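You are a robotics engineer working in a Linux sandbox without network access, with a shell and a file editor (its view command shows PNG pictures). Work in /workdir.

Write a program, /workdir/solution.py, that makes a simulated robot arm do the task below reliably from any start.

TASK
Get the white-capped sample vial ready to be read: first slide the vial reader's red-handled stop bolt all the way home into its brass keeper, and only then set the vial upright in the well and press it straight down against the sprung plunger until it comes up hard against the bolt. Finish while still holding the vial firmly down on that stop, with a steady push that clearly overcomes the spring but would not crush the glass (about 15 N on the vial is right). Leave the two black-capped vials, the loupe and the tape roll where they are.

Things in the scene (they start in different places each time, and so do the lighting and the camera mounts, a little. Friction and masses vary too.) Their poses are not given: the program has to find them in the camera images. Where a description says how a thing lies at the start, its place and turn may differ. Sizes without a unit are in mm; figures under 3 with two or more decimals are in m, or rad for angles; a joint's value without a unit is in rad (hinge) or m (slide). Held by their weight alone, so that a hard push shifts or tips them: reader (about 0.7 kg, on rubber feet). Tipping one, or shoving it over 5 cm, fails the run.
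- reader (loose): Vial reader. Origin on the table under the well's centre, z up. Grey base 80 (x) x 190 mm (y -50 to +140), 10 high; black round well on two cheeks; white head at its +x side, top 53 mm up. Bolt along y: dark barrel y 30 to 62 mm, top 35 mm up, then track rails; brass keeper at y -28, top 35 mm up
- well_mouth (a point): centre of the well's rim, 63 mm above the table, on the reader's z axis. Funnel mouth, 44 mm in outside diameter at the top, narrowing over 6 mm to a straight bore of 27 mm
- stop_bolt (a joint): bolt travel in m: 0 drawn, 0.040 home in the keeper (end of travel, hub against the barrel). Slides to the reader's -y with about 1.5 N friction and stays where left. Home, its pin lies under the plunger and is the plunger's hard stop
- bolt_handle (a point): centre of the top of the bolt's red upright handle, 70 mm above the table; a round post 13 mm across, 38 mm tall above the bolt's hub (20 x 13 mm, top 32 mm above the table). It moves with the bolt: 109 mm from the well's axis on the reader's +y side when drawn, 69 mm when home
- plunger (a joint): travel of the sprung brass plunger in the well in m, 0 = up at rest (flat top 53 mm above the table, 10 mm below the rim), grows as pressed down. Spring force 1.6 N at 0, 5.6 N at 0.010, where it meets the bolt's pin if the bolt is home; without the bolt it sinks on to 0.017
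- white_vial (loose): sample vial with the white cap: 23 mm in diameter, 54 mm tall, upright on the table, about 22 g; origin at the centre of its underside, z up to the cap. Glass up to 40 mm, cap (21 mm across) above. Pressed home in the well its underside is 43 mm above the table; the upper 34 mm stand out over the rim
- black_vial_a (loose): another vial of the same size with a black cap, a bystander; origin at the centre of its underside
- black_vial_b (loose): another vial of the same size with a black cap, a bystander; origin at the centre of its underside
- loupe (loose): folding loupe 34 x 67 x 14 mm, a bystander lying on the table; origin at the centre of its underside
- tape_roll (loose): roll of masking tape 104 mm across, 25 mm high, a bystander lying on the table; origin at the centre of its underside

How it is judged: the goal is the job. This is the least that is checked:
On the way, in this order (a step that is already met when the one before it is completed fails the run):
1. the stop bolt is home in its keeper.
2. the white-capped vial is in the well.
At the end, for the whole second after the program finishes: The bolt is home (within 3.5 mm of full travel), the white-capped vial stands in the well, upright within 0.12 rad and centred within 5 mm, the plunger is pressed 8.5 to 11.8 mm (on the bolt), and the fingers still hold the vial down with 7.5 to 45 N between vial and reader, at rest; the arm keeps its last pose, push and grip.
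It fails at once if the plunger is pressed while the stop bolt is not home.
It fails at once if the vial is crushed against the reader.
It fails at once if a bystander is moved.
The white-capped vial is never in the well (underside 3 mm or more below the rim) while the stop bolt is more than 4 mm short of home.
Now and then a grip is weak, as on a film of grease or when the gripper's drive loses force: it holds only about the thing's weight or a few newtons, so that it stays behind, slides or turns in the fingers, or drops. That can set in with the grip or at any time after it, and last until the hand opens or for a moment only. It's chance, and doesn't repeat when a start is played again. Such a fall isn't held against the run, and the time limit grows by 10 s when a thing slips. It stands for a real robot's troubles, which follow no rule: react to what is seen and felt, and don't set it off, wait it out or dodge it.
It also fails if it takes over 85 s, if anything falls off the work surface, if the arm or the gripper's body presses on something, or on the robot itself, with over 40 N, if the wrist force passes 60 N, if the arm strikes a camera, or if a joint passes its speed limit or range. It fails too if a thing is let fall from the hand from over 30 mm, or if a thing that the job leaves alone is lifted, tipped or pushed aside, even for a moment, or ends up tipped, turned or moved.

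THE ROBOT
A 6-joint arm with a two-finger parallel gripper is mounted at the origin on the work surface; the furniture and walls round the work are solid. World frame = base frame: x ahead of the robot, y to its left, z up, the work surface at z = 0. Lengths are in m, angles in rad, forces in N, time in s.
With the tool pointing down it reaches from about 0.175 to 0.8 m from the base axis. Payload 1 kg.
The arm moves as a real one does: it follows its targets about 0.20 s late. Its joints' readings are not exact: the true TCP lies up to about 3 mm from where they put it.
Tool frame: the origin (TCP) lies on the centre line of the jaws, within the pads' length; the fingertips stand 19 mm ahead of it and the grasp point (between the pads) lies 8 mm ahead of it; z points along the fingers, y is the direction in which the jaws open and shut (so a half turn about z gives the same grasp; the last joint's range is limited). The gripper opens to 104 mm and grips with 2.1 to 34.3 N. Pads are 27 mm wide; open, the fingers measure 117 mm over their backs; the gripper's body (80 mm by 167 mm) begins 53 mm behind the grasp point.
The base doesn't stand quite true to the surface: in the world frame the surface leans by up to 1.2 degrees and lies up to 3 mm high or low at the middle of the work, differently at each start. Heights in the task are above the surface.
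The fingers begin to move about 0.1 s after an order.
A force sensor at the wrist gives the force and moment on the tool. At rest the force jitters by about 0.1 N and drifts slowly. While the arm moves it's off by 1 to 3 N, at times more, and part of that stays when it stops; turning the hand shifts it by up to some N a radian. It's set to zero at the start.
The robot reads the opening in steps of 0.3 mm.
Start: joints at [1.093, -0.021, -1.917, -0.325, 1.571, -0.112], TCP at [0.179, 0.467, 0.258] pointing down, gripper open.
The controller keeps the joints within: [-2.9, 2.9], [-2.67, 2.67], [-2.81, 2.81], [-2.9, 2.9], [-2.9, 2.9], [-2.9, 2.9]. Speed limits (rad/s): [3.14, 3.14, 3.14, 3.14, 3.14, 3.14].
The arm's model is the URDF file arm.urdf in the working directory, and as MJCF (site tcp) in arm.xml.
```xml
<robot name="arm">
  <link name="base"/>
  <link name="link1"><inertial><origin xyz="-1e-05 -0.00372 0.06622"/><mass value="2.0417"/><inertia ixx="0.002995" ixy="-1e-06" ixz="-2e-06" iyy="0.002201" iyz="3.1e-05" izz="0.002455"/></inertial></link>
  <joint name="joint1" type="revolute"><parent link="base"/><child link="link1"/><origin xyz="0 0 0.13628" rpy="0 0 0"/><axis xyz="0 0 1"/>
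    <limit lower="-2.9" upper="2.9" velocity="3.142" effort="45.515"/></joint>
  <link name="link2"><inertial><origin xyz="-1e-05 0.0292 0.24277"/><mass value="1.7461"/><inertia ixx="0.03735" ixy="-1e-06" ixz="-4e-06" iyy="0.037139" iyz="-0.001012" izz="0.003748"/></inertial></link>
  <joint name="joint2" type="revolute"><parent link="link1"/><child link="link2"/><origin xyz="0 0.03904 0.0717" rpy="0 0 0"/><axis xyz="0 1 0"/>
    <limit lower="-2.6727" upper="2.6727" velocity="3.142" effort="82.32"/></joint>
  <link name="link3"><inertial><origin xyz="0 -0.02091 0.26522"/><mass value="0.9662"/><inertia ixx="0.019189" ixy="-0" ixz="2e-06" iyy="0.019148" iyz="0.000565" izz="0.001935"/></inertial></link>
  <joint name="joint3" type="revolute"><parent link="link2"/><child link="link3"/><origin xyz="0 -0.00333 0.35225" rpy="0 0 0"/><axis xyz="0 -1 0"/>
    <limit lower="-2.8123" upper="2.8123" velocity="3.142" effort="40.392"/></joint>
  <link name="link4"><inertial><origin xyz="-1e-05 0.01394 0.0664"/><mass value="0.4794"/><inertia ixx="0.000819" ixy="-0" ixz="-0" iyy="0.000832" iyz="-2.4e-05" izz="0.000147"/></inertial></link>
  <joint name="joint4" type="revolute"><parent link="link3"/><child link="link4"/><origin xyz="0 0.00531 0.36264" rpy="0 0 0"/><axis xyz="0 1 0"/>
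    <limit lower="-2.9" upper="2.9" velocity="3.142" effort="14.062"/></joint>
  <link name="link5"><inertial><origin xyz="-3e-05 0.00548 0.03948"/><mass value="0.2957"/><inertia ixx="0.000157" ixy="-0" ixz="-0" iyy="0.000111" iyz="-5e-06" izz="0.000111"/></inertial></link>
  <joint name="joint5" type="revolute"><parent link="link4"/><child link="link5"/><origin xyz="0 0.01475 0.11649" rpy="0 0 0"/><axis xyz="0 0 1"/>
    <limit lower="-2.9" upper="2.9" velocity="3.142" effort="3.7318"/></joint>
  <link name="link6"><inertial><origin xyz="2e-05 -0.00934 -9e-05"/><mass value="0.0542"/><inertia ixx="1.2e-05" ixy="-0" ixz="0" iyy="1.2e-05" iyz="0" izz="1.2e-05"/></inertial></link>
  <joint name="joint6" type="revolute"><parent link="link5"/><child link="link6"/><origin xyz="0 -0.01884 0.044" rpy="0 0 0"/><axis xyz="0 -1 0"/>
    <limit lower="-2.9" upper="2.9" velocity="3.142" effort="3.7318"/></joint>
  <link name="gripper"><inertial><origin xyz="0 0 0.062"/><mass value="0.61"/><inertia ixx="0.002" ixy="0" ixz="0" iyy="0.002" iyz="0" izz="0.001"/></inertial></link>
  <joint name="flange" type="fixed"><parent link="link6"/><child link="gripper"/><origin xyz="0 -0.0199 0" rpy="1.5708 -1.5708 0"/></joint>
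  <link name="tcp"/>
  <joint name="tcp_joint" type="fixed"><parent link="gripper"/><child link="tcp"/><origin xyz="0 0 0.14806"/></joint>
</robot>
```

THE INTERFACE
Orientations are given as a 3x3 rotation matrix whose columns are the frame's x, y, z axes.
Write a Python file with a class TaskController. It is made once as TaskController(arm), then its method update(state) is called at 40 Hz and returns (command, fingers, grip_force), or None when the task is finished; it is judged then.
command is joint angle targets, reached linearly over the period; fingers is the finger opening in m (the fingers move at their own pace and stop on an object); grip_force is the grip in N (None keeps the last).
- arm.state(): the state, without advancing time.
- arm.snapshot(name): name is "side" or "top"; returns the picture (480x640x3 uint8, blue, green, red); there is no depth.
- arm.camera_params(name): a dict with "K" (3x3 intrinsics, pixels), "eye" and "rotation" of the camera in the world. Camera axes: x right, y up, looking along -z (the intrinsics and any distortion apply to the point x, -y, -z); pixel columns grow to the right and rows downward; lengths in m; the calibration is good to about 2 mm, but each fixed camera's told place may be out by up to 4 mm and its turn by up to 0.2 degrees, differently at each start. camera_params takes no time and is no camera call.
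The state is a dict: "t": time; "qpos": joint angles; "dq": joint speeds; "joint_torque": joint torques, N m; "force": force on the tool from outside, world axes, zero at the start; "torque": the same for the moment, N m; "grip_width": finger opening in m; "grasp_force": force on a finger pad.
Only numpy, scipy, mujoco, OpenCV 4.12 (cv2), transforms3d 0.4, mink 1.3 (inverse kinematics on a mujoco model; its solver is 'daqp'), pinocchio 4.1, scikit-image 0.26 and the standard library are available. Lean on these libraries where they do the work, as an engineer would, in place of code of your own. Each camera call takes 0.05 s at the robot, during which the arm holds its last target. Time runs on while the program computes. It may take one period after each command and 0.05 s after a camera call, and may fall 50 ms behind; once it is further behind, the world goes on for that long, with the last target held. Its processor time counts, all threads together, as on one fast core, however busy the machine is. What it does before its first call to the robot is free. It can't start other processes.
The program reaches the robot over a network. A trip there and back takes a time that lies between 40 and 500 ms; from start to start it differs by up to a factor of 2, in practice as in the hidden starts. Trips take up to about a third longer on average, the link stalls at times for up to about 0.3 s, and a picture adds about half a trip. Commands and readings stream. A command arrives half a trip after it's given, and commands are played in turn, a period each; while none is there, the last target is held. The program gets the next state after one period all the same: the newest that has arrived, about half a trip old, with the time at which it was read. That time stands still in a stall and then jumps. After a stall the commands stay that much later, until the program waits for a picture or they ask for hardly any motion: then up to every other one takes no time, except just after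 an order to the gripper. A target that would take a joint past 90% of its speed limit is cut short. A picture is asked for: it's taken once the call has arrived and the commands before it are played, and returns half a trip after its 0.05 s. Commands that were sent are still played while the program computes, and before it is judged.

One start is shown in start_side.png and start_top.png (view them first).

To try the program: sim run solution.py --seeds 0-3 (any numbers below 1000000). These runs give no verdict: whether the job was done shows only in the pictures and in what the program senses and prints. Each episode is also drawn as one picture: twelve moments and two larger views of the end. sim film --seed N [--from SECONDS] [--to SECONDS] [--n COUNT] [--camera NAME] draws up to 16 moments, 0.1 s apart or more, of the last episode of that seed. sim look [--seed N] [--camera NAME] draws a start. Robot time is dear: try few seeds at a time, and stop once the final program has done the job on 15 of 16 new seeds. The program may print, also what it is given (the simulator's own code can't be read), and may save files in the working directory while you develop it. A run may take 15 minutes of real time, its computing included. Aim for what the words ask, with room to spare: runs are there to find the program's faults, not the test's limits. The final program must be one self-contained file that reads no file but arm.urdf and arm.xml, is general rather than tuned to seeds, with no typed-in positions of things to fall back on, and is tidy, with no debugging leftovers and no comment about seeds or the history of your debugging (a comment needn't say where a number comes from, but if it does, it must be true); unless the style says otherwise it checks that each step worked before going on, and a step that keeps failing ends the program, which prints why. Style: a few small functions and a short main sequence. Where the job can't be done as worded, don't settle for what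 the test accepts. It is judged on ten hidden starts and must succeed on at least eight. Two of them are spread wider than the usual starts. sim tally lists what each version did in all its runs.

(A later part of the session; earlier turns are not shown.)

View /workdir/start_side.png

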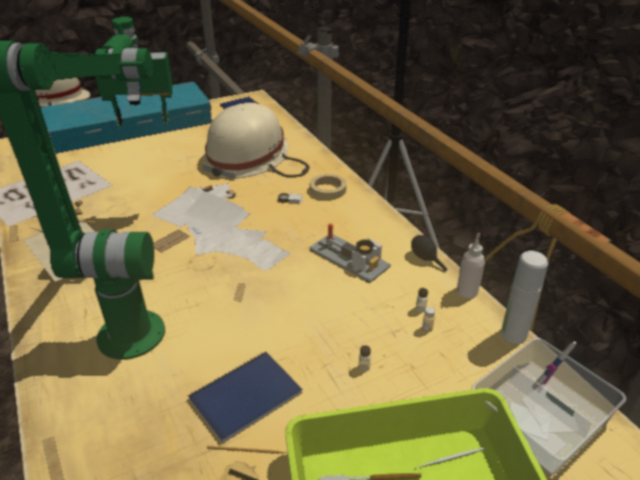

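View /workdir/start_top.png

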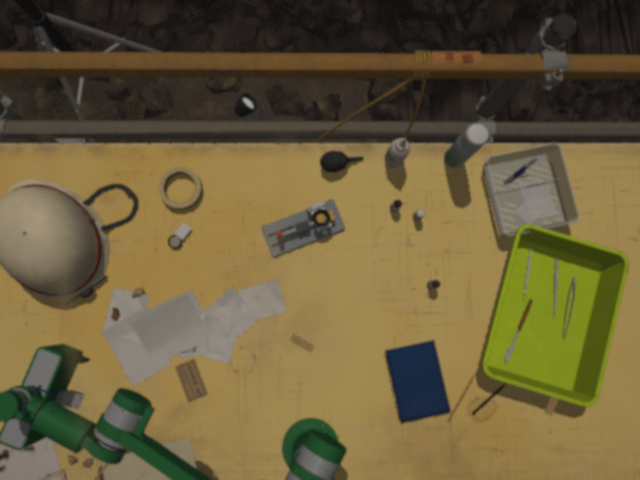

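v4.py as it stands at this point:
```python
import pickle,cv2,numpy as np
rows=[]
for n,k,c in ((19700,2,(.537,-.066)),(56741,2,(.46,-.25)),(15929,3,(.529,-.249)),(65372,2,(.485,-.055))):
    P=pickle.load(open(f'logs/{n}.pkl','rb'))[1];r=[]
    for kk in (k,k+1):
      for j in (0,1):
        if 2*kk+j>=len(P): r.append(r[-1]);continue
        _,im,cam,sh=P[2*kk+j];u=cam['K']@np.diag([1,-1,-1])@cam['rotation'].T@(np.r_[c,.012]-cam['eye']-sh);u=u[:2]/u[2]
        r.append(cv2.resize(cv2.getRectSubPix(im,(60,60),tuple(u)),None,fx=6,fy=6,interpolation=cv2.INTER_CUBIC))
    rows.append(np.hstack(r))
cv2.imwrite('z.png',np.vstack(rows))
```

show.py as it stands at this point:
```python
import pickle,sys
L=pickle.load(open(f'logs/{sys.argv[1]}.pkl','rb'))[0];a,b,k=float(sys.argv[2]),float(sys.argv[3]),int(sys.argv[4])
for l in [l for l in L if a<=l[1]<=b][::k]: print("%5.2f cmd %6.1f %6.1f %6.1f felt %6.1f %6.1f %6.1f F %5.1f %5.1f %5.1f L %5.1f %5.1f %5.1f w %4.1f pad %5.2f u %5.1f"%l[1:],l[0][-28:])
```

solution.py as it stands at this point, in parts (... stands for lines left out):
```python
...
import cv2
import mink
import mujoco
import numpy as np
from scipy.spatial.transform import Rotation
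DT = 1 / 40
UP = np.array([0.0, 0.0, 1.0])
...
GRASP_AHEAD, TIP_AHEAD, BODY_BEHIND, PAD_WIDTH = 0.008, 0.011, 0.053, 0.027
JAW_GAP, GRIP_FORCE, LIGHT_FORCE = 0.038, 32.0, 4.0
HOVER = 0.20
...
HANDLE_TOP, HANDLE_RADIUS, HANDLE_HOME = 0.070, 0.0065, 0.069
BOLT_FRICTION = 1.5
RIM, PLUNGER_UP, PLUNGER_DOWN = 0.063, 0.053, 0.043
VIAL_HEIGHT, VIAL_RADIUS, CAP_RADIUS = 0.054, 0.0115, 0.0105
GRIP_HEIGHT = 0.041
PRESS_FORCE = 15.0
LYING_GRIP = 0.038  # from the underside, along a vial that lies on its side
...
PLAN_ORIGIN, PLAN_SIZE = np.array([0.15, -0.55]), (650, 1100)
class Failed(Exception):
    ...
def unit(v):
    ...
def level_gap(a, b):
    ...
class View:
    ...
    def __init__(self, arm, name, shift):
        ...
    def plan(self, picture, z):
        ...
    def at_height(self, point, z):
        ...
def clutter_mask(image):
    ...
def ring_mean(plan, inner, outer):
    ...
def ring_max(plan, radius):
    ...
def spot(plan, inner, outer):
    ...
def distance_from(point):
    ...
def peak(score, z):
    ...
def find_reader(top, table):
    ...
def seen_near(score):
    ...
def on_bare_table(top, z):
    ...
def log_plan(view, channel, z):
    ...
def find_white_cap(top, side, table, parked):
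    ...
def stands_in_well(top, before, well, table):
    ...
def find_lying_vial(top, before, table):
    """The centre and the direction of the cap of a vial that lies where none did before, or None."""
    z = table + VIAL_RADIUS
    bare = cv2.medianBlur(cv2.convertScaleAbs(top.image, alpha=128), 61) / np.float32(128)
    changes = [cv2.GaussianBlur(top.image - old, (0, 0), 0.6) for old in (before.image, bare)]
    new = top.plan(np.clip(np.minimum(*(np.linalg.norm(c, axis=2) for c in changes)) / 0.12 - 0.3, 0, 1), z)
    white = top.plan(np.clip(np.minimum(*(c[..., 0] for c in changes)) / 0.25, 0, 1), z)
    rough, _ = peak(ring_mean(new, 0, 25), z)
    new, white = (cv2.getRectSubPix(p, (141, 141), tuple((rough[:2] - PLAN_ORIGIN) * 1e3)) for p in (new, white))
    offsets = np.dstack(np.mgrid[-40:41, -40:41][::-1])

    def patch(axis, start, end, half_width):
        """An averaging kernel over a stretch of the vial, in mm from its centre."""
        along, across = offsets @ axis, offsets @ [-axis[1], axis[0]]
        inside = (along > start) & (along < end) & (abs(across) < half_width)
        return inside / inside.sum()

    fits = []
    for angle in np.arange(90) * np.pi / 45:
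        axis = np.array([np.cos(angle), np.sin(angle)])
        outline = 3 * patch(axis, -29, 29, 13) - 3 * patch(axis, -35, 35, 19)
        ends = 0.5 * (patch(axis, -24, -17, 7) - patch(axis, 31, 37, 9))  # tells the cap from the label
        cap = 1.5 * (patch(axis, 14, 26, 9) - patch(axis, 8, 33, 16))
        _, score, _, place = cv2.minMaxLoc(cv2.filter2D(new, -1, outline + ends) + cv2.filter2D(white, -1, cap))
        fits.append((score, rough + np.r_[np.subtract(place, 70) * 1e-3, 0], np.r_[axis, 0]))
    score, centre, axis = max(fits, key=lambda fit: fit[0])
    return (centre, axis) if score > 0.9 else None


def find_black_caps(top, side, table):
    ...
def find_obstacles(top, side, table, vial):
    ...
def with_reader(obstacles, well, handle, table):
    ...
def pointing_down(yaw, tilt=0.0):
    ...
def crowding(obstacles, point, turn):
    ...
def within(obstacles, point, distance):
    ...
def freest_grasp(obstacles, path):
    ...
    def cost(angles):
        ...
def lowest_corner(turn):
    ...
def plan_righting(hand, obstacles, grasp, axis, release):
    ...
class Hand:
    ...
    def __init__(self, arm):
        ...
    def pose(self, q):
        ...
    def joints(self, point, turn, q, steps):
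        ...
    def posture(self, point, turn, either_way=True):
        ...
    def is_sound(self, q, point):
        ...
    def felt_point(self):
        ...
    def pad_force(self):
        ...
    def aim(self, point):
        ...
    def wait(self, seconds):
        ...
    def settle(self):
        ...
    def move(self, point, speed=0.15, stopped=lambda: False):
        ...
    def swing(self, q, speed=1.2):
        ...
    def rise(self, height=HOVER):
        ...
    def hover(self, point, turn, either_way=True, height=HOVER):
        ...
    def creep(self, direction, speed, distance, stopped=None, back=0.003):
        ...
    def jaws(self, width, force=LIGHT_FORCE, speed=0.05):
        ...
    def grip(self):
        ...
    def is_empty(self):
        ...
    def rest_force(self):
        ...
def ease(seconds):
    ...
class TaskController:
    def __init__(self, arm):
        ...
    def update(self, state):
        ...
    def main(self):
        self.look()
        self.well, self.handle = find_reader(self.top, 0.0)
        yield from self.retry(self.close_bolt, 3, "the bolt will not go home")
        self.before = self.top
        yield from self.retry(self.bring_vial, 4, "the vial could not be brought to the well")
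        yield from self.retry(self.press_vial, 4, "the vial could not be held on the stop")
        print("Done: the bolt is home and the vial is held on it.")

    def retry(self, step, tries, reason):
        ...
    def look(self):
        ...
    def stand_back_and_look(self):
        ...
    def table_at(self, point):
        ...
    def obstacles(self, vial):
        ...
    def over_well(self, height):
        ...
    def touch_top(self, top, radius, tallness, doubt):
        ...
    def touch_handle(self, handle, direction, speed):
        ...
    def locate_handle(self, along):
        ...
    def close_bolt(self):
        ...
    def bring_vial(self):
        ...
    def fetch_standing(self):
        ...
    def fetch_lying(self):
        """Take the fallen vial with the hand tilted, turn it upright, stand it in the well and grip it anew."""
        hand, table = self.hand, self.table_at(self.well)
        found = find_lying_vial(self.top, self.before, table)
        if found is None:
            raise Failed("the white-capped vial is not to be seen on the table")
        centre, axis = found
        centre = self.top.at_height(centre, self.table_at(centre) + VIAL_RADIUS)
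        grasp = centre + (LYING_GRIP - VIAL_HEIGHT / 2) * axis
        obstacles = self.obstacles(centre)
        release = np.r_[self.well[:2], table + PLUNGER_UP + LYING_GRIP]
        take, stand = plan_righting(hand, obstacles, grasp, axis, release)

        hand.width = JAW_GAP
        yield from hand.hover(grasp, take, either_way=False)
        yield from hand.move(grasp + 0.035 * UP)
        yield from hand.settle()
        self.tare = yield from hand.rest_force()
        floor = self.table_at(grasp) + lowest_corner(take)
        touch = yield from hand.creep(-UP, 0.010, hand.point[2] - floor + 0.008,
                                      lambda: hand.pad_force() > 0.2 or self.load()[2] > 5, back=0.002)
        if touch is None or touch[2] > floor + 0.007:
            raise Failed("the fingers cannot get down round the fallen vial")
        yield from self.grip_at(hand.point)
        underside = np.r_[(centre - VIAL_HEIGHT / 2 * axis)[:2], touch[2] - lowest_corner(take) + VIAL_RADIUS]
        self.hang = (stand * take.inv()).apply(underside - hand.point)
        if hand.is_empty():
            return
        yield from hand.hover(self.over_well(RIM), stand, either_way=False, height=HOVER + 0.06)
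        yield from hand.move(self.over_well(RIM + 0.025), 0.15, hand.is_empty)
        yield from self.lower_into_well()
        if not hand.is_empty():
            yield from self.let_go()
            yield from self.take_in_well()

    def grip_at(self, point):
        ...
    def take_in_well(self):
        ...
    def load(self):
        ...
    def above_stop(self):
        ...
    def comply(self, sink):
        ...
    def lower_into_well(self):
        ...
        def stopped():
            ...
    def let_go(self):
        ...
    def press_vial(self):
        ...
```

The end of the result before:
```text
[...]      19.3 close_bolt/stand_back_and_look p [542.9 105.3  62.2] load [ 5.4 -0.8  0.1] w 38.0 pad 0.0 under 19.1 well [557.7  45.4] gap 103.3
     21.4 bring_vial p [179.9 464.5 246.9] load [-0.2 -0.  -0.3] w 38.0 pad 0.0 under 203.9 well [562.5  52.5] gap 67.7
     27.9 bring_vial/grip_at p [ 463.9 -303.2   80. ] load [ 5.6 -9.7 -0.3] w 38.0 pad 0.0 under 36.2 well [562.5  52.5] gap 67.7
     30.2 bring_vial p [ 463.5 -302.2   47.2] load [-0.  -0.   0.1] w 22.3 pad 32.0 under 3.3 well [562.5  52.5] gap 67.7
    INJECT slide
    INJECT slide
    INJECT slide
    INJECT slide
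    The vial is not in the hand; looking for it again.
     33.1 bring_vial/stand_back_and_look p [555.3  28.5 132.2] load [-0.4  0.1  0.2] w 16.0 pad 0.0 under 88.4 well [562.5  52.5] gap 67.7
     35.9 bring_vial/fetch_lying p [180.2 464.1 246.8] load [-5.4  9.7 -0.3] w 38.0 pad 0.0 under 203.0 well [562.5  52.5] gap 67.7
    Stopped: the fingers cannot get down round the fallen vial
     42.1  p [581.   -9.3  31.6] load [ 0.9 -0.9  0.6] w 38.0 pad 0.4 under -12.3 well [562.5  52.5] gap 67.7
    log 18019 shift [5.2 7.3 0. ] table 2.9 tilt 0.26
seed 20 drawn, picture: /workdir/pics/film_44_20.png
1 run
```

```bash
cd /workdir; sed -i 's/for n,k,c in .*/for n,k,c in ((18019,2,(.575,0.0)),):/' v4.py; python v4.py; cp z.png z2.png; python t2.py 18019:2; python show.py 18019 40.5 43 6; python -c "
import cv2,numpy as np
a=cv2.imread('z2.png')[:,:720];b=cv2.imread('z.png')[:360];cv2.imwrite('z.png',np.hstack([a,b]))"
```

View /workdir/z.png

```text
18019 inwell False cap None
(array([ 0.57598797, -0.01890818,  0.01435157]), array([0.43837115, 0.89879405, 0.        ])) 0.4562294980000001
 take z [-0.11 -0.23 -0.97] crowd 252.0 stand z [ 0.07 -0.96 -0.26] 26.0 axis-> [-0. -0.  1.] [-0.03  0.62 -1.81 -0.75  1.33 -1.14] [ 0.32  0.63 -1.67  0.02  0.36  2.35] [ 0.32  0.46 -1.58  0.27  0.36  2.35] 0.864179807
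  swing z [np.float64(0.26), np.float64(0.25), np.float64(0.25), np.float64(0.24), np.float64(0.24), np.float64(0.25), np.float64(0.25), np.float64(0.26), np.float64(0.26)] [0, 0, 0, 0, 0, 0, 0, 0, 0]
40.52 cmd  580.7   -9.0   43.2 felt  580.7   -9.0   46.2 F   1.0   0.8  -1.4 L   0.6  -0.2  -0.1 w 38.0 pad  0.00 u   2.3 bring_vial/fetch_lying/creep
40.67 cmd  580.7   -9.0   41.7 felt  580.7   -9.0   44.7 F   0.8   0.6  -1.3 L   0.4  -0.4  -0.1 w 38.0 pad  0.00 u   0.8 bring_vial/fetch_lying/creep
40.82 cmd  580.7   -9.0   40.2 felt  580.7   -9.0   43.2 F   0.7   0.7  -0.9 L   0.4  -0.3   0.4 w 38.0 pad  0.00 u  -0.7 bring_vial/fetch_lying/creep
40.97 cmd  580.7   -9.0   38.7 felt  580.7   -9.0   41.7 F   0.5   0.9  -1.1 L   0.1  -0.1   0.1 w 38.0 pad  0.00 u  -2.2 bring_vial/fetch_lying/creep
41.11 cmd  580.7   -9.0   37.2 felt  580.7   -9.0   40.3 F   0.4   0.7  -1.0 L   0.1  -0.2   0.2 w 38.0 pad  0.00 u  -3.6 bring_vial/fetch_lying/creep
41.27 cmd  580.7   -9.0   35.7 felt  580.7   -9.0   38.7 F   0.6   0.7  -1.2 L   0.3  -0.3   0.0 w 38.0 pad  0.00 u  -5.2 bring_vial/fetch_lying/creep
41.42 cmd  580.7   -9.0   34.2 felt  580.7   -9.0   37.2 F   0.9   0.8  -1.4 L   0.5  -0.1  -0.1 w 38.0 pad  0.00 u  -6.7 bring_vial/fetch_lying/creep
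41.57 cmd  580.7   -9.0   32.7 felt  580.7   -9.0   35.7 F   0.9   0.8  -1.4 L   0.5  -0.1  -0.2 w 38.0 pad  0.00 u  -8.1 bring_vial/fetch_lying/creep
41.72 cmd  580.7   -9.0   31.2 felt  580.7   -9.0   34.2 F   1.0   0.9  -1.4 L   0.6  -0.1  -0.1 w 38.0 pad  0.05 u  -9.6 bring_vial/fetch_lying/creep
41.86 cmd  580.7   -9.0   29.7 felt  580.9   -9.1   33.0 F   1.0   0.4  -1.0 L   0.6  -0.6   0.3 w 38.0 pad  0.19 u -10.8 bring_vial/fetch_lying/creep
42.02 cmd  580.7   -9.0   34.8 felt  581.0   -9.3   31.6 F   1.2  -0.1  -0.2 L   0.8  -1.1   1.0 w 38.0 pad  0.40 u -12.2 _vial/fetch_lying/creep/wait
```

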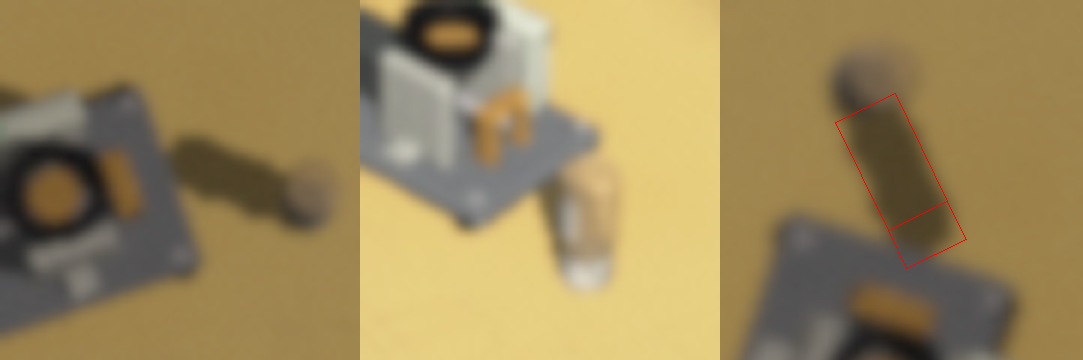

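```bash
cd /workdir; python - <<'E'
s=open('solution.py').read()
s=s.replace('''        cap = 1.5 * (patch(axis, 14, 26, 9) - patch(axis, 8, 33, 16))
        _, score, _, place = cv2.minMaxLoc(cv2.filter2D(new, -1, outline + ends) + cv2.filter2D(white, -1, cap))
''','''        cap = cv2.filter2D(white, -1, 1.5 * (patch(axis, 14, 26, 9) - patch(axis, 8, 33, 16)))
        _, score, _, place = cv2.minMaxLoc((cv2.filter2D(new, -1, outline + ends) + cap) * (cap > 0.15))
''').replace("score > 0.9 else","score > 1.1 else").replace("self.bring_vial, 4","self.bring_vial, 5").replace("self.press_vial, 4","self.press_vial, 6")
s=s.replace('"the white-capped vial is not to be seen on the table"','"the white-capped vial is seen neither upright nor lying on the table"')
s=s.replace('''print("Done: the bolt is home and the vial is held on it.")''','''print(f"Done: the bolt is home and the vial is held on it with {self.load()[2]:.1f} N, "
              f"{1e3 * self.above_stop():+.1f} mm from the expected height.")''')
open('solution.py','w').write(s)
E
python t2.py 18019:2 19700:2 56741:2 65372:2 | grep -e None -e array
cat > fc.py <<'E'

_g=TaskController.grip_at
def grip_at(s,p):
    if not hasattr(s,"k"): s.k=1; p=p+0.012*UP; print("INJECT high grip")
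    yield from _g(s,p)
TaskController.grip_at=grip_at
E
cat solution.py logtail.py fc.py > devc.py; sim run devc.py --seeds 21; cat solution.py
```

```text
18019 inwell False cap None
None 0.44208361800000007
(array([ 0.53802926, -0.08705034,  0.01570776]), array([0.10452846, 0.9945219 , 0.        ])) 0.4376537680000001
(array([ 0.4829765 , -0.25800509,  0.01836927]), array([-0.9612617 ,  0.27563736,  0.        ])) 0.42855866500000017
(array([ 0.49303287, -0.04698302,  0.01033521]), array([0.76604444, 0.64278761, 0.        ])) 0.4370878249999999
seed 21: ran (49.32 s, 0.68 s of it while the program computed)
  peaks (forces smoothed over 0.04 s; joint_speed as a share of its limit): {'wrist_N': 14.83, 'joint_speed': 0.67}
  printed:
      0.0 close_bolt p [176.6 465.6 246.1] load [0. 0. 0.] w 103.9 pad 0.0 under 0.0 well [509.4 -47. ] gap 102.3
     17.8 close_bolt/stand_back_and_look p [548.1  -7.2  62. ] load [-0.8 -2.9  0.2] w 38.0 pad 0.0 under 19.3 well [509.4 -47. ] gap 102.3
     20.0 bring_vial p [177.1 465.8 246.2] load [ 0.4 -0.2  0.2] w 38.0 pad 0.0 under 203.5 well [508.6 -49.5] gap 68.3
    INJECT high grip
     26.2 bring_vial/grip_at/grip_at p [ 632.  -224.    79.2] load [ 0.7 -1.7  0.5] w 38.0 pad 0.0 under 36.5 well [508.6 -49.5] gap 68.3
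     28.3 bring_vial p [ 632.2 -224.1   54.9] load [-0.1 -0.2 -0.1] w 22.0 pad 32.1 under 12.2 well [508.6 -49.5] gap 68.3
     30.2 bring_vial/lower_into_well p [520.9 -63.1 130.8] load [ 0.3  1.2 -0.5] w 21.6 pad 32.0 under 88.1 well [508.6 -49.5] gap 68.3
     34.6 press_vial p [508.7 -49.5 102.3] load [0.1 0.1 4. ] w 21.6 pad 32.0 under 59.6 well [508.6 -49.5] gap 68.3
    The vial is not down on the stop; gripping it anew.
     36.3 press_vial/let_go p [509.6 -49.5  98.2] load [-1.5  0.3  9. ] w 21.6 pad 32.0 under 55.5 well [508.6 -49.5] gap 68.3
     39.0 press_vial/grip_at/grip_at p [508.2 -49.4 108.1] load [-0.1  0.2  0.2] w 38.0 pad 0.0 under 65.4 well [508.6 -49.5] gap 68.3
     41.1 press_vial p [508.3 -49.4  95.7] load [-0.   0.1  0.1] w 22.3 pad 32.0 under 53.0 well [508.6 -49.5] gap 68.3
    Done: the bolt is home and the vial is held on it with 14.0 N, -1.0 mm from the expected height.
     48.0  p [510.9 -49.5  84.7] load [-1.5  0.  14. ] w 22.3 pad 32.0 under 42.0 well [508.6 -49.5] gap 68.3
    log 52945 shift [-0.8 -2.6  0. ] table 1.7 tilt 0.30
seed 21 drawn, picture: /workdir/pics/film_45_21.png
1 run
"""Slide the reader's stop bolt home, then press the white-capped vial into the well.

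The cameras find things to within about a centimetre. Light touches on the bolt's handle and the
vial's cap refine that, and the wrist force guides the vial into the well.
Positions are those of the grasp point, in m in the world frame. Functions that take robot time
are generators that yield once per control period.
"""
import cv2
import mink
import mujoco
import numpy as np
from scipy.spatial.transform import Rotation

DT = 1 / 40
UP = np.array([0.0, 0.0, 1.0])

# The gripper
GRASP_AHEAD, TIP_AHEAD, BODY_BEHIND, PAD_WIDTH = 0.008, 0.011, 0.053, 0.027
JAW_GAP, GRIP_FORCE, LIGHT_FORCE = 0.038, 32.0, 4.0
HOVER = 0.20

# The reader and the vial; heights are above the table
HANDLE_TOP, HANDLE_RADIUS, HANDLE_HOME = 0.070, 0.0065, 0.069
BOLT_FRICTION = 1.5
RIM, PLUNGER_UP, PLUNGER_DOWN = 0.063, 0.053, 0.043
VIAL_HEIGHT, VIAL_RADIUS, CAP_RADIUS = 0.054, 0.0115, 0.0105
GRIP_HEIGHT = 0.041
PRESS_FORCE = 15.0
LYING_GRIP = 0.038  # from the underside, along a vial that lies on its side

# Plan views cover the table ahead of the robot at 1 mm a pixel
PLAN_ORIGIN, PLAN_SIZE = np.array([0.15, -0.55]), (650, 1100)


class Failed(Exception):
    """A step could not be done."""


def unit(v):
    return v / np.linalg.norm(v)


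def level_gap(a, b):
    return np.linalg.norm((a - b)[..., :2], axis=-1)


# ---------------------------------------------------------------- seeing

class View:
    """One picture, with its camera moved by `shift` to agree with the arm."""

    def __init__(self, arm, name, shift):
        self.image = arm.snapshot(name).astype(np.float32)
        camera = arm.camera_params(name)
        self.eye = camera["eye"] + shift
        self.projection = camera["K"] @ np.diag([1, -1, -1]) @ camera["rotation"].T
        self.image /= np.median(self.image[200:380, 200:440, 1])
        self.clutter = clutter_mask(self.image)

    def plan(self, picture, z):
        """The picture resampled on the level plane at height z."""
        grid = np.column_stack([[1e-3, 0, 0], [0, 1e-3, 0], np.r_[PLAN_ORIGIN, z] - self.eye])
        return cv2.warpPerspective(picture, self.projection @ grid, PLAN_SIZE,
                                   flags=cv2.INTER_LINEAR | cv2.WARP_INVERSE_MAP,
                                   borderMode=cv2.BORDER_REPLICATE)

    def at_height(self, point, z):
        """The point at height z on the line of sight through `point`."""
        return point + (self.eye - point) * (z - point[2]) / (self.eye[2] - point[2])


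def clutter_mask(image):
    """1 where the picture shows something other than the yellow table, lit or shaded."""
    image = cv2.GaussianBlur(image, (0, 0), 0.8)
    value = image[..., 1:].max(axis=2) + 0.01
    blueness = image[..., 0] / value
    table = np.median(blueness[200:380, 200:440])
    mask = (blueness > table + (1 - table) / 3) | (blueness < 0.6 * table) | (value < 0.4)
    return mask.astype(np.float32)


def ring_mean(plan, inner, outer):
    radius = np.hypot(*np.mgrid[-outer:outer + 1, -outer:outer + 1])
    kernel = ((radius >= inner) & (radius <= outer)).astype(np.float32)
    return cv2.filter2D(plan, -1, kernel / kernel.sum())


def ring_max(plan, radius):
    kernel = np.zeros((2 * radius + 1,) * 2, np.uint8)
    for angle in np.arange(16) * np.pi / 8:
        kernel[round(radius * (1 + np.sin(angle))), round(radius * (1 + np.cos(angle)))] = 1
    return cv2.dilate(plan, kernel)


def spot(plan, inner, outer):
    """How much brighter a disc is than everything on a circle round it."""
    return ring_mean(plan, 0, inner) - ring_max(ring_mean(plan, 0, 3), outer)


def distance_from(point):
    x, y = (point[:2] - PLAN_ORIGIN) * 1e3
    return 1e-3 * np.hypot(np.arange(PLAN_SIZE[0]) - x, np.arange(PLAN_SIZE[1])[:, None] - y)


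def peak(score, z):
    """The place and value of a plan's maximum."""
    _, best, _, (i, j) = cv2.minMaxLoc(score)
    offset = np.mgrid[-4:5, -4:5][::-1]
    weight = np.maximum(cv2.getRectSubPix(score, (9, 9), (i, j)) - 0.75 * best, 0) + 1e-9
    centre = np.array([i, j]) + (offset * weight).sum(axis=(1, 2)) / weight.sum()
    return np.r_[PLAN_ORIGIN + centre * 1e-3, z], best


def find_reader(top, table):
    """The well (a dark ring round the bright plunger) and the top of the red handle."""
    z = table + (RIM + PLUNGER_UP) / 2
    red = top.plan(top.image[..., 2], z)
    lighter = np.minimum(ring_mean(red, 0, 10), ring_mean(red, 24, 28))
    well, well_score = peak(lighter - ring_max(ring_mean(red, 0, 2), 18), z)
    z = table + HANDLE_TOP
    redness = spot(top.plan(top.image[..., 2] - top.image[..., 1], z), 5, 14)
    handle, handle_score = peak(redness * (abs(distance_from(well) - 0.09) < 0.035), z)
    if well_score < 0.12 or handle_score < 0.2:
        raise Failed("the reader is not to be seen")
    return well, handle


def seen_near(score):
    """The best score within the distance by which the two cameras may disagree."""
    return cv2.dilate(score, np.ones((33, 33), np.uint8))


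def on_bare_table(top, z):
    return ring_mean(top.plan(top.clutter, z), 22, 34) < 0.35


def log_plan(view, channel, z):
    """A plan of one colour in which contrast is the same in light and shade."""
    return view.plan(np.log(view.image[..., channel] + 0.05), z)


def find_white_cap(top, side, table, parked):
    """The cap of the standing white-capped vial, or None. It is far bluer than the table."""
    z = table + VIAL_HEIGHT
    light = np.clip(ring_mean(top.plan(top.image[..., 1], z), 22, 34), 0.6, 1)
    above = spot(top.plan(top.image[..., 0], z), 8, 16) / light * on_bare_table(top, z)
    above *= distance_from(top.at_height(parked, z)) > 0.15
    beside = seen_near(spot(side.plan(side.image[..., 0], z), 7, 22))
    cap, _ = peak(above + np.clip(beside, 0, 0.15) * (above > 0.15), z)
    cap, score = peak(above * (distance_from(cap) < 0.01), z)
    return cap if score > 0.15 else None


def stands_in_well(top, before, well, table):
    """Whether a white cap has appeared over the plunger."""
    bluer = top.plan(top.image[..., 0] - before.image[..., 0], table + PLUNGER_UP + VIAL_HEIGHT)
    return bluer[distance_from(well) < 0.006].mean() > 0.25


def find_lying_vial(top, before, table):
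    """The centre and the direction of the cap of a vial that lies where none did before, or None."""
    z = table + VIAL_RADIUS
    bare = cv2.medianBlur(cv2.convertScaleAbs(top.image, alpha=128), 61) / np.float32(128)
    changes = [cv2.GaussianBlur(top.image - old, (0, 0), 0.6) for old in (before.image, bare)]
    new = top.plan(np.clip(np.minimum(*(np.linalg.norm(c, axis=2) for c in changes)) / 0.12 - 0.3, 0, 1), z)
    white = top.plan(np.clip(np.minimum(*(c[..., 0] for c in changes)) / 0.25, 0, 1), z)
    rough, _ = peak(ring_mean(new, 0, 25), z)
    new, white = (cv2.getRectSubPix(p, (141, 141), tuple((rough[:2] - PLAN_ORIGIN) * 1e3)) for p in (new, white))
    offsets = np.dstack(np.mgrid[-40:41, -40:41][::-1])

    def patch(axis, start, end, half_width):
        """An averaging kernel over a stretch of the vial, in mm from its centre."""
        along, across = offsets @ axis, offsets @ [-axis[1], axis[0]]
        inside = (along > start) & (along < end) & (abs(across) < half_width)
        return inside / inside.sum()

    fits = []
    for angle in np.arange(90) * np.pi / 45:
        axis = np.array([np.cos(angle), np.sin(angle)])
        outline = 3 * patch(axis, -29, 29, 13) - 3 * patch(axis, -35, 35, 19)
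        ends = 0.5 * (patch(axis, -24, -17, 7) - patch(axis, 31, 37, 9))  # tells the cap from the label
        cap = cv2.filter2D(white, -1, 1.5 * (patch(axis, 14, 26, 9) - patch(axis, 8, 33, 16)))
        _, score, _, place = cv2.minMaxLoc((cv2.filter2D(new, -1, outline + ends) + cap) * (cap > 0.15))
        fits.append((score, rough + np.r_[np.subtract(place, 70) * 1e-3, 0], np.r_[axis, 0]))
    score, centre, axis = max(fits, key=lambda fit: fit[0])
    return (centre, axis) if score > 1.1 else None


def find_black_caps(top, side, table):
    """Every spot at cap height that is dark in both views; a few too many do no harm."""
    z = table + VIAL_HEIGHT
    above, beside = log_plan(top, 1, z), log_plan(side, 1, z)
    above = (ring_mean(above, 18, 24) - ring_mean(above, 0, 8)) * on_bare_table(top, z)
    score = np.minimum(above, seen_near(ring_mean(beside, 20, 26) - ring_mean(beside, 0, 8)))
    caps = []
    while len(caps) < 20:
        cap, value = peak(score, z)
        if value < 0.3:
            break
        caps.append(cap)
        score = score * (distance_from(cap) > 0.025)
    return caps


def find_obstacles(top, side, table, vial):
    """Points to keep the hand from: the black-capped vials, and what is clutter in both views."""
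    points = []
    wide = cv2.dilate(side.clutter, np.ones((5, 5), np.uint8))
    for z in table + np.arange(0.01, 0.24, 0.02):
        rows, columns = np.nonzero((top.plan(top.clutter, z) * side.plan(wide, z))[::8, ::8] > 0.5)
        xy = PLAN_ORIGIN + 0.008 * np.column_stack([columns, rows])
        points.append(np.column_stack([xy, np.full(len(xy), z)]))
    angle, depth = (a.ravel() for a in np.meshgrid(np.arange(36) * np.pi / 18, np.arange(9) * 0.005))
    wall = np.column_stack([VIAL_RADIUS * np.cos(angle), VIAL_RADIUS * np.sin(angle), -depth])
    points = np.vstack(points)
    others = [cap + wall for cap in find_black_caps(top, side, table) if level_gap(cap, vial) > 0.028]
    return np.vstack([points[level_gap(points, vial) > 0.033]] + others)


def with_reader(obstacles, well, handle, table):
    """The obstacles with the reader's known shape in place of its silhouettes."""
    y = unit((handle - well) * [1, 1, 0])
    frame, origin = np.array([np.cross(y, UP), y, UP]), np.r_[well[:2], table]
    local = (obstacles - origin) @ frame.T
    elsewhere = (abs(local[:, 0]) > 0.05) | (abs(local[:, 1] - 0.045) > 0.105)
    boxes = [np.mgrid[-40:41:5, -50:141:5, 10:11], np.mgrid[-26:39:8, -32:33:8, 23:64:10],
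             np.mgrid[-8:9:8, 32:81:8, 25:36:10], np.mgrid[-6:7:6, 63:76:6, 40:71:5]]
    return np.vstack([obstacles[elsewhere]] + [origin + 1e-3 * box.reshape(3, -1).T @ frame for box in boxes])


# ---------------------------------------------------------------- moving

def pointing_down(yaw, tilt=0.0):
    """The hand with its jaws along the bearing `yaw`, tilted about that line."""
    return Rotation.from_euler("ZXY", [yaw + np.pi / 2, np.pi, tilt])


def crowding(obstacles, point, turn):
    """How far the obstacles reach into a margin round the fingers and the gripper's body."""
    local = turn.inv().apply(obstacles - point)
    fingers = abs(local - [0, 0, -0.025]) - [0.016, JAW_GAP / 2 + 0.012, 0.025 + TIP_AHEAD]
    body = abs(local - [0, 0, -BODY_BEHIND - 0.07]) - [0.040, 0.084, 0.07]
    gap = np.minimum(*(np.linalg.norm(np.maximum(box, 0), axis=1) for box in (fingers, body)))
    return np.sum(np.maximum(1 - gap / 0.025, 0) ** 3)


def within(obstacles, point, distance):
    return obstacles[np.linalg.norm(obstacles - point, axis=1) < distance]


def freest_grasp(obstacles, path):
    """The turn of the hand that keeps it clearest along a path; untilted if there is room."""
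    near = [within(obstacles, point + 0.08 * UP, 0.16) for point in path]

    def cost(angles):
        turn = pointing_down(*angles)
        return 30 * abs(angles[1]) + sum(crowding(o, p, turn) for o, p in zip(near, path))

    angles = [(yaw, tilt) for yaw in np.arange(18) * np.pi / 18 for tilt in (0.0, -0.3, 0.3)]
    return pointing_down(*min(angles, key=cost))


def lowest_corner(turn):
    """How far the fingers reach below the grasp point."""
    return abs(turn.as_matrix()[2]) @ [PAD_WIDTH / 2, 0, TIP_AHEAD]


def plan_righting(hand, obstacles, grasp, axis, release):
    """The hand's turns for taking a lying vial and for standing it up, the tilt shared between the two."""
    jaws = np.cross(UP, axis)
    near_grasp, near_release = within(obstacles, grasp, 0.24), within(obstacles, release, 0.24)
    plans = []
    for tilt in np.radians([0, 15, 30, 45, 55]):
        turn = Rotation.from_rotvec(tilt * jaws) * pointing_down(np.arctan2(jaws[1], jaws[0]))
        q = hand.posture(grasp, turn)
        if not hand.is_sound(q, grasp):
            continue
        _, take = hand.pose(q)
        cost = 3 * crowding(near_grasp, grasp + 0.008 * UP, take) - 40 * tilt
        for spin in np.arange(12) * np.pi / 6:
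            stand = Rotation.from_rotvec(spin * UP) * Rotation.from_rotvec(-np.pi / 2 * jaws) * take
            end = hand.posture(release, stand, either_way=False)
            if hand.is_sound(end, release):
                plans.append((cost + crowding(near_release, release, stand) + 3 * abs(end - q).max(), take, stand))
< truncated lines 310-420 >
...te["grip_width"], force
        for self.width in np.linspace(start, width, 2 + int(abs(width - start) / speed / DT)):
            yield
        yield from self.wait(0.4)

    def grip(self):
        """Shut gently on the vial, then squeeze; open and try again if the squeeze is feeble."""
        for _ in range(5):
            yield from self.jaws(0.016, speed=0.04)
            self.width, self.force = 0.0, GRIP_FORCE
            for _ in range(round(0.7 / DT)):
                yield
                if self.is_empty() or self.pad_force() > 0.8 * GRIP_FORCE:
                    return
            print("The grip is weak; gripping again.")
            yield from self.jaws(0.030)
        raise Failed("the gripper has lost its force")

    def is_empty(self):
        return self.state["grip_width"] < 2 * CAP_RADIUS - 0.003

    def rest_force(self):
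        total = np.zeros(3)
        for _ in range(8):
            yield
            total += self.state["force"]
        return total / 8


def ease(seconds):
    share = np.linspace(0, 1, 1 + round(max(seconds, 0.4) / DT))[1:]
    return share * share * (3 - 2 * share)


# ---------------------------------------------------------------- the job

class TaskController:
    def __init__(self, arm):
        self.arm, self.hand = arm, Hand(arm)
        self.shift = np.zeros(3)  # moves the cameras' frame on to the arm's
        self.touches = []  # points of the table, worked out from the tops of things touched
        self.before = None  # the top view from before the vial was first moved
        self.hang = -GRIP_HEIGHT * UP  # from the grasp point to the upright vial's underside
        self.tare = np.zeros(3)  # the wrist's reading with the vial hanging free
        self.steps = self.main()

    def update(self, state):
        self.hand.state = state
        try:
            next(self.steps)
        except StopIteration:
            return None
        except Failed as reason:
            print("Stopped:", reason)
            return None
        return self.hand.q, self.hand.width, self.hand.force

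    def main(self):
        self.look()
        self.well, self.handle = find_reader(self.top, 0.0)
        yield from self.retry(self.close_bolt, 3, "the bolt will not go home")
        self.before = self.top
        yield from self.retry(self.bring_vial, 5, "the vial could not be brought to the well")
        yield from self.retry(self.press_vial, 6, "the vial could not be held on the stop")
        print(f"Done: the bolt is home and the vial is held on it with {self.load()[2]:.1f} N, "
              f"{1e3 * self.above_stop():+.1f} mm from the expected height.")

    def retry(self, step, tries, reason):
        for _ in range(tries):
            if (yield from step()):
                return
        raise Failed(reason)

    def look(self):
        self.top, self.side = (View(self.arm, name, self.shift) for name in ("top", "side"))

    def stand_back_and_look(self):
        yield from self.hand.rise()
        yield from self.hand.swing(self.hand.home)
        yield from self.hand.settle()
        self.look()

    def table_at(self, point):
        """The table's height, from the flattest plane that fits the touches so far."""
        centre = np.mean(self.touches, axis=0)
        spread = self.touches - centre
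        moments = spread.T @ spread
        slope = np.linalg.solve(moments[:2, :2] + 0.03 ** 2 * np.eye(2), moments[:2, 2])
        return centre[2] + (point - centre)[:2] @ slope

    def obstacles(self, vial):
        table = self.table_at(self.well)
        return with_reader(find_obstacles(self.top, self.side, table, vial), self.well, self.handle, table)

    def over_well(self, height):
        """The grasp point that puts the vial's underside on the well's axis at this height."""
        return np.r_[self.well[:2], self.table_at(self.well) + height] - self.hang

    def touch_top(self, top, radius, tallness, doubt):
        """Feel with shut fingers for the height of a round top within `doubt` of `top`; None if it is not there."""
        hand = self.hand
        cosine = -hand.turn.apply(UP)[2]
        standoff = (TIP_AHEAD + radius * np.sqrt(max(1 - cosine ** 2, 0))) / cosine
        yield from hand.move(top + (standoff + doubt) * UP)
        yield from hand.settle()
        touch = yield from hand.creep(-UP, 0.008, 2 * doubt + 0.002)
        yield from hand.move(hand.point + 0.006 * UP)
        if touch is None:
            return None
        self.touches.append(touch - (standoff + tallness) * UP)
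        return touch[2] - standoff

    # The bolt

    def touch_handle(self, handle, direction, speed):
        """Put the open jaws round the handle and feel where it is along their direction."""
        play = JAW_GAP / 2 - HANDLE_RADIUS
        yield from self.hand.move(handle - 0.010 * UP)
        yield from self.hand.settle()
        touch = yield from self.hand.creep(direction, speed, 2 * play + 0.003)
        if touch is None:
            raise Failed("the bolt's handle is not where it was seen")
        return handle + ((touch - handle) @ direction - play) * direction

    def locate_handle(self, along):
        """Feel the handle from the side, the top and behind, and correct the cameras by what is felt."""
        hand, yaw = self.hand, np.arctan2(along[1], along[0])
        yield from hand.hover(self.handle, pointing_down(yaw + np.pi / 2))
        handle = yield from self.touch_handle(self.handle, np.cross(UP, along), 0.006)
        yield from hand.move(handle - 0.010 * UP)
        yield from hand.move(handle + 0.027 * UP)
        yield from hand.settle()
        yield from hand.jaws(0.0, speed=0.4)
        height = yield from self.touch_top(handle, 0.0, HANDLE_TOP, 0.012)
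        if height is None:
            raise Failed("the top of the bolt's handle could not be felt")
        handle[2], hand.width = height, JAW_GAP
        yield from hand.swing(hand.posture(handle + 0.027 * UP, pointing_down(yaw)), 1.5)
        handle = yield from self.touch_handle(handle, along, 0.012)
        self.shift = self.shift + handle - self.top.at_height(self.handle, height)
        return handle

    def close_bolt(self):
        """Push the bolt with one pad, slowly at the last so as not to shove the reader; True if it is home."""
        hand = self.hand
        along = unit((self.well - self.handle) * [1, 1, 0])
        travel = level_gap(self.well, self.handle) - HANDLE_HOME
        handle = yield from self.locate_handle(along)
        ahead = JAW_GAP / 2 - HANDLE_RADIUS + travel - 0.0035
        yield from hand.move(handle - 0.010 * UP + ahead * along, 0.025)
        yield from hand.settle()
        sliding = max(hand.pad_force(), BOLT_FRICTION / 2)  # the reading is the mean of the two pads
        stop = yield from hand.creep(along, 0.003, 0.007, lambda: hand.pad_force() > sliding + 0.12)
        yield from hand.move(hand.point - 0.005 * along)
        yield from self.stand_back_and_look()
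        self.well, self.handle = find_reader(self.top, self.table_at(self.well))
        return level_gap(self.well, self.handle) < HANDLE_HOME + (0.0015 if stop is None else 0.003)

    # The vial

    def bring_vial(self):
        """Get the vial on to the plunger from wherever it is; True if it is held there."""
        if stands_in_well(self.top, self.before, self.well, self.table_at(self.well)):
            yield from self.take_in_well()
        elif not (yield from self.fetch_standing()):
            yield from self.fetch_lying()
        if not self.hand.is_empty():
            return True
        print("The vial is not in the hand; looking for it again.")
        self.hand.width = JAW_GAP
        yield from self.stand_back_and_look()
        return False

    def fetch_standing(self):
        """Carry the standing vial to the well; False if there is no standing vial."""
        hand, table = self.hand, self.table_at(self.well)
        cap = find_white_cap(self.top, self.side, table, hand.point)
        if cap is None:
            return False
        cap = self.top.at_height(cap, self.table_at(cap) + VIAL_HEIGHT)
        self.hang = -GRIP_HEIGHT * UP
        grasp, arrival = cap - VIAL_HEIGHT * UP - self.hang, self.over_well(RIM + 0.025)
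        lifted = np.r_[cap[:2], max(arrival[2], grasp[2] + VIAL_HEIGHT + 0.025)]
        obstacles = self.obstacles(cap)
        turn = freest_grasp(obstacles, [grasp, (grasp + lifted) / 2, lifted, 0.75 * lifted + 0.25 * arrival])

        hand.width = 0.0
        yield from hand.hover(cap, turn)
        doubt = 0.004 + 0.022 * level_gap(np.array(self.touches), cap).min()
        height = yield from self.touch_top(cap, CAP_RADIUS, VIAL_HEIGHT, doubt)
        if height is None:
            return False
        yield from hand.jaws(JAW_GAP, speed=0.2)
        yield from self.grip_at(self.top.at_height(cap, height) - VIAL_HEIGHT * UP - self.hang)
        yield from hand.move(np.r_[hand.point[:2], lifted[2]], 0.15, hand.is_empty)
        yield from hand.move(self.over_well(RIM + 0.025), 0.15, hand.is_empty)
        yield from self.lower_into_well()
        return True

    def fetch_lying(self):
        """Take the fallen vial with the hand tilted, turn it upright, stand it in the well and grip it anew."""
        hand, table = self.hand, self.table_at(self.well)
        found = find_lying_vial(self.top, self.before, table)
        if found is None:
            raise Failed("the white-capped vial is seen neither upright nor lying on the table")
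        centre, axis = found
        centre = self.top.at_height(centre, self.table_at(centre) + VIAL_RADIUS)
        grasp = centre + (LYING_GRIP - VIAL_HEIGHT / 2) * axis
        obstacles = self.obstacles(centre)
        release = np.r_[self.well[:2], table + PLUNGER_UP + LYING_GRIP]
        take, stand = plan_righting(hand, obstacles, grasp, axis, release)

        hand.width = JAW_GAP
        yield from hand.hover(grasp, take, either_way=False)
        yield from hand.move(grasp + 0.035 * UP)
        yield from hand.settle()
        self.tare = yield from hand.rest_force()
        floor = self.table_at(grasp) + lowest_corner(take)
        touch = yield from hand.creep(-UP, 0.010, hand.point[2] - floor + 0.008,
                                      lambda: hand.pad_force() > 0.2 or self.load()[2] > 5, back=0.002)
        if touch is None or touch[2] > floor + 0.007:
            raise Failed("the fingers cannot get down round the fallen vial")
        yield from self.grip_at(hand.point)
        underside = np.r_[(centre - VIAL_HEIGHT / 2 * axis)[:2], touch[2] - lowest_corner(take) + VIAL_RADIUS]
        self.hang = (stand * take.inv()).apply(underside - hand.point)
        if hand.is_empty():
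            return
        yield from hand.hover(self.over_well(RIM), stand, either_way=False, height=HOVER + 0.06)
        yield from hand.move(self.over_well(RIM + 0.025), 0.15, hand.is_empty)
        yield from self.lower_into_well()
        if not hand.is_empty():
            yield from self.let_go()
            yield from self.take_in_well()

    def grip_at(self, point):
        yield from self.hand.move(point, 0.06)
        yield from self.hand.settle()
        self.tare = yield from self.hand.rest_force()
        yield from self.hand.grip()

    def take_in_well(self):
        """Grip from straight above the vial that stands free in the well."""
        along = self.well - self.handle
        self.hang, self.hand.width = -GRIP_HEIGHT * UP, JAW_GAP
        yield from self.hand.hover(self.well, pointing_down(np.arctan2(along[1], along[0]) + np.pi / 2))
        yield from self.hand.move(self.over_well(PLUNGER_UP + 0.03))
        yield from self.grip_at(self.over_well(PLUNGER_UP))

    def load(self):
        """The force of the reader on the vial."""
        return self.hand.state["force"] - self.tare

    def above_stop(self):
        """How far the vial is from being pressed home, if it has not slid in the fingers."""
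        return self.hand.felt_point()[2] - self.over_well(PLUNGER_DOWN)[2]

    def comply(self, sink):
        """One period of sinking at `sink` m/s while giving way to any side force."""
        side = self.load() * [1, 1, 0]
        size = max(np.linalg.norm(side), 1e-6)
        velocity = side / size * np.clip(0.0005 * (size - 0.8), 0, 0.002) - sink * UP
        self.hand.aim(self.hand.point + velocity * DT)

    def lower_into_well(self):
        """Let the vial down on to the plunger, stepping aside wherever it catches on the funnel."""
        hand = self.hand
        if hand.is_empty():
            return
        yield from hand.settle()
        self.tare = yield from hand.rest_force()

        def stopped():
            return self.load()[2] > 3.5 or np.linalg.norm(self.load()[:2]) > 2 or hand.is_empty()

        if hand.state["grip_width"] > CAP_RADIUS + VIAL_RADIUS - 0.0004:  # held by the glass: it has not slid far
            yield from hand.move(self.over_well(RIM + 0.011), 0.04)
        for _ in range(6):
            depth = hand.point[2] - self.over_well(PLUNGER_UP - 0.002)[2]
            touch = yield from hand.creep(-UP, 0.007, depth, stopped, back=-0.001)
            if touch is None or hand.is_empty():
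                return
            yield from hand.wait(0.2)
            side = ((yield from hand.rest_force()) - self.tare) * [1, 1, 0]
            if np.linalg.norm(side) < 1.0:
                return
            yield from hand.move(np.r_[hand.point[:2], touch[2] + 0.001] + 0.0015 * unit(side))
            yield from hand.settle()

    def let_go(self):
        """Let the spring up and open the jaws, leaving the vial standing in the well."""
        hand = self.hand
        limit = hand.felt_point()[2] + PLUNGER_UP - PLUNGER_DOWN
        while self.load()[2] > 1.0 and hand.point[2] < limit:
            self.comply(-0.008)
            yield
        yield from hand.settle()
        yield from hand.jaws(JAW_GAP, speed=0.04)

    def press_vial(self):
        """Press until the push is steady; True if the vial is then down on the bolt, else grip it anew."""
        hand, steady = self.hand, 0
        for _ in range(round(12 / DT)):
            push = self.load()[2]
            slipping = self.above_stop() < -0.005 or hand.pad_force() < GRIP_FORCE / 2
            if slipping or (push > 9 and self.above_stop() > 0.0045):
                break
            steady = steady + 1 if abs(push - PRESS_FORCE) < 1.2 else 0
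            if steady * DT > 0.8:
                return True
            if hand.felt_point()[2] - hand.point[2] < 0.01 or push > PRESS_FORCE:
                self.comply(0.00042 * (PRESS_FORCE - push))
            yield
        print("The vial is not down on the stop; gripping it anew.")
        yield from self.let_go()
        yield from self.grip_at(np.r_[hand.point[:2], self.over_well(PLUNGER_UP)[2]])
        if hand.is_empty():
            raise Failed("the vial is no longer in the well")
        return False
```

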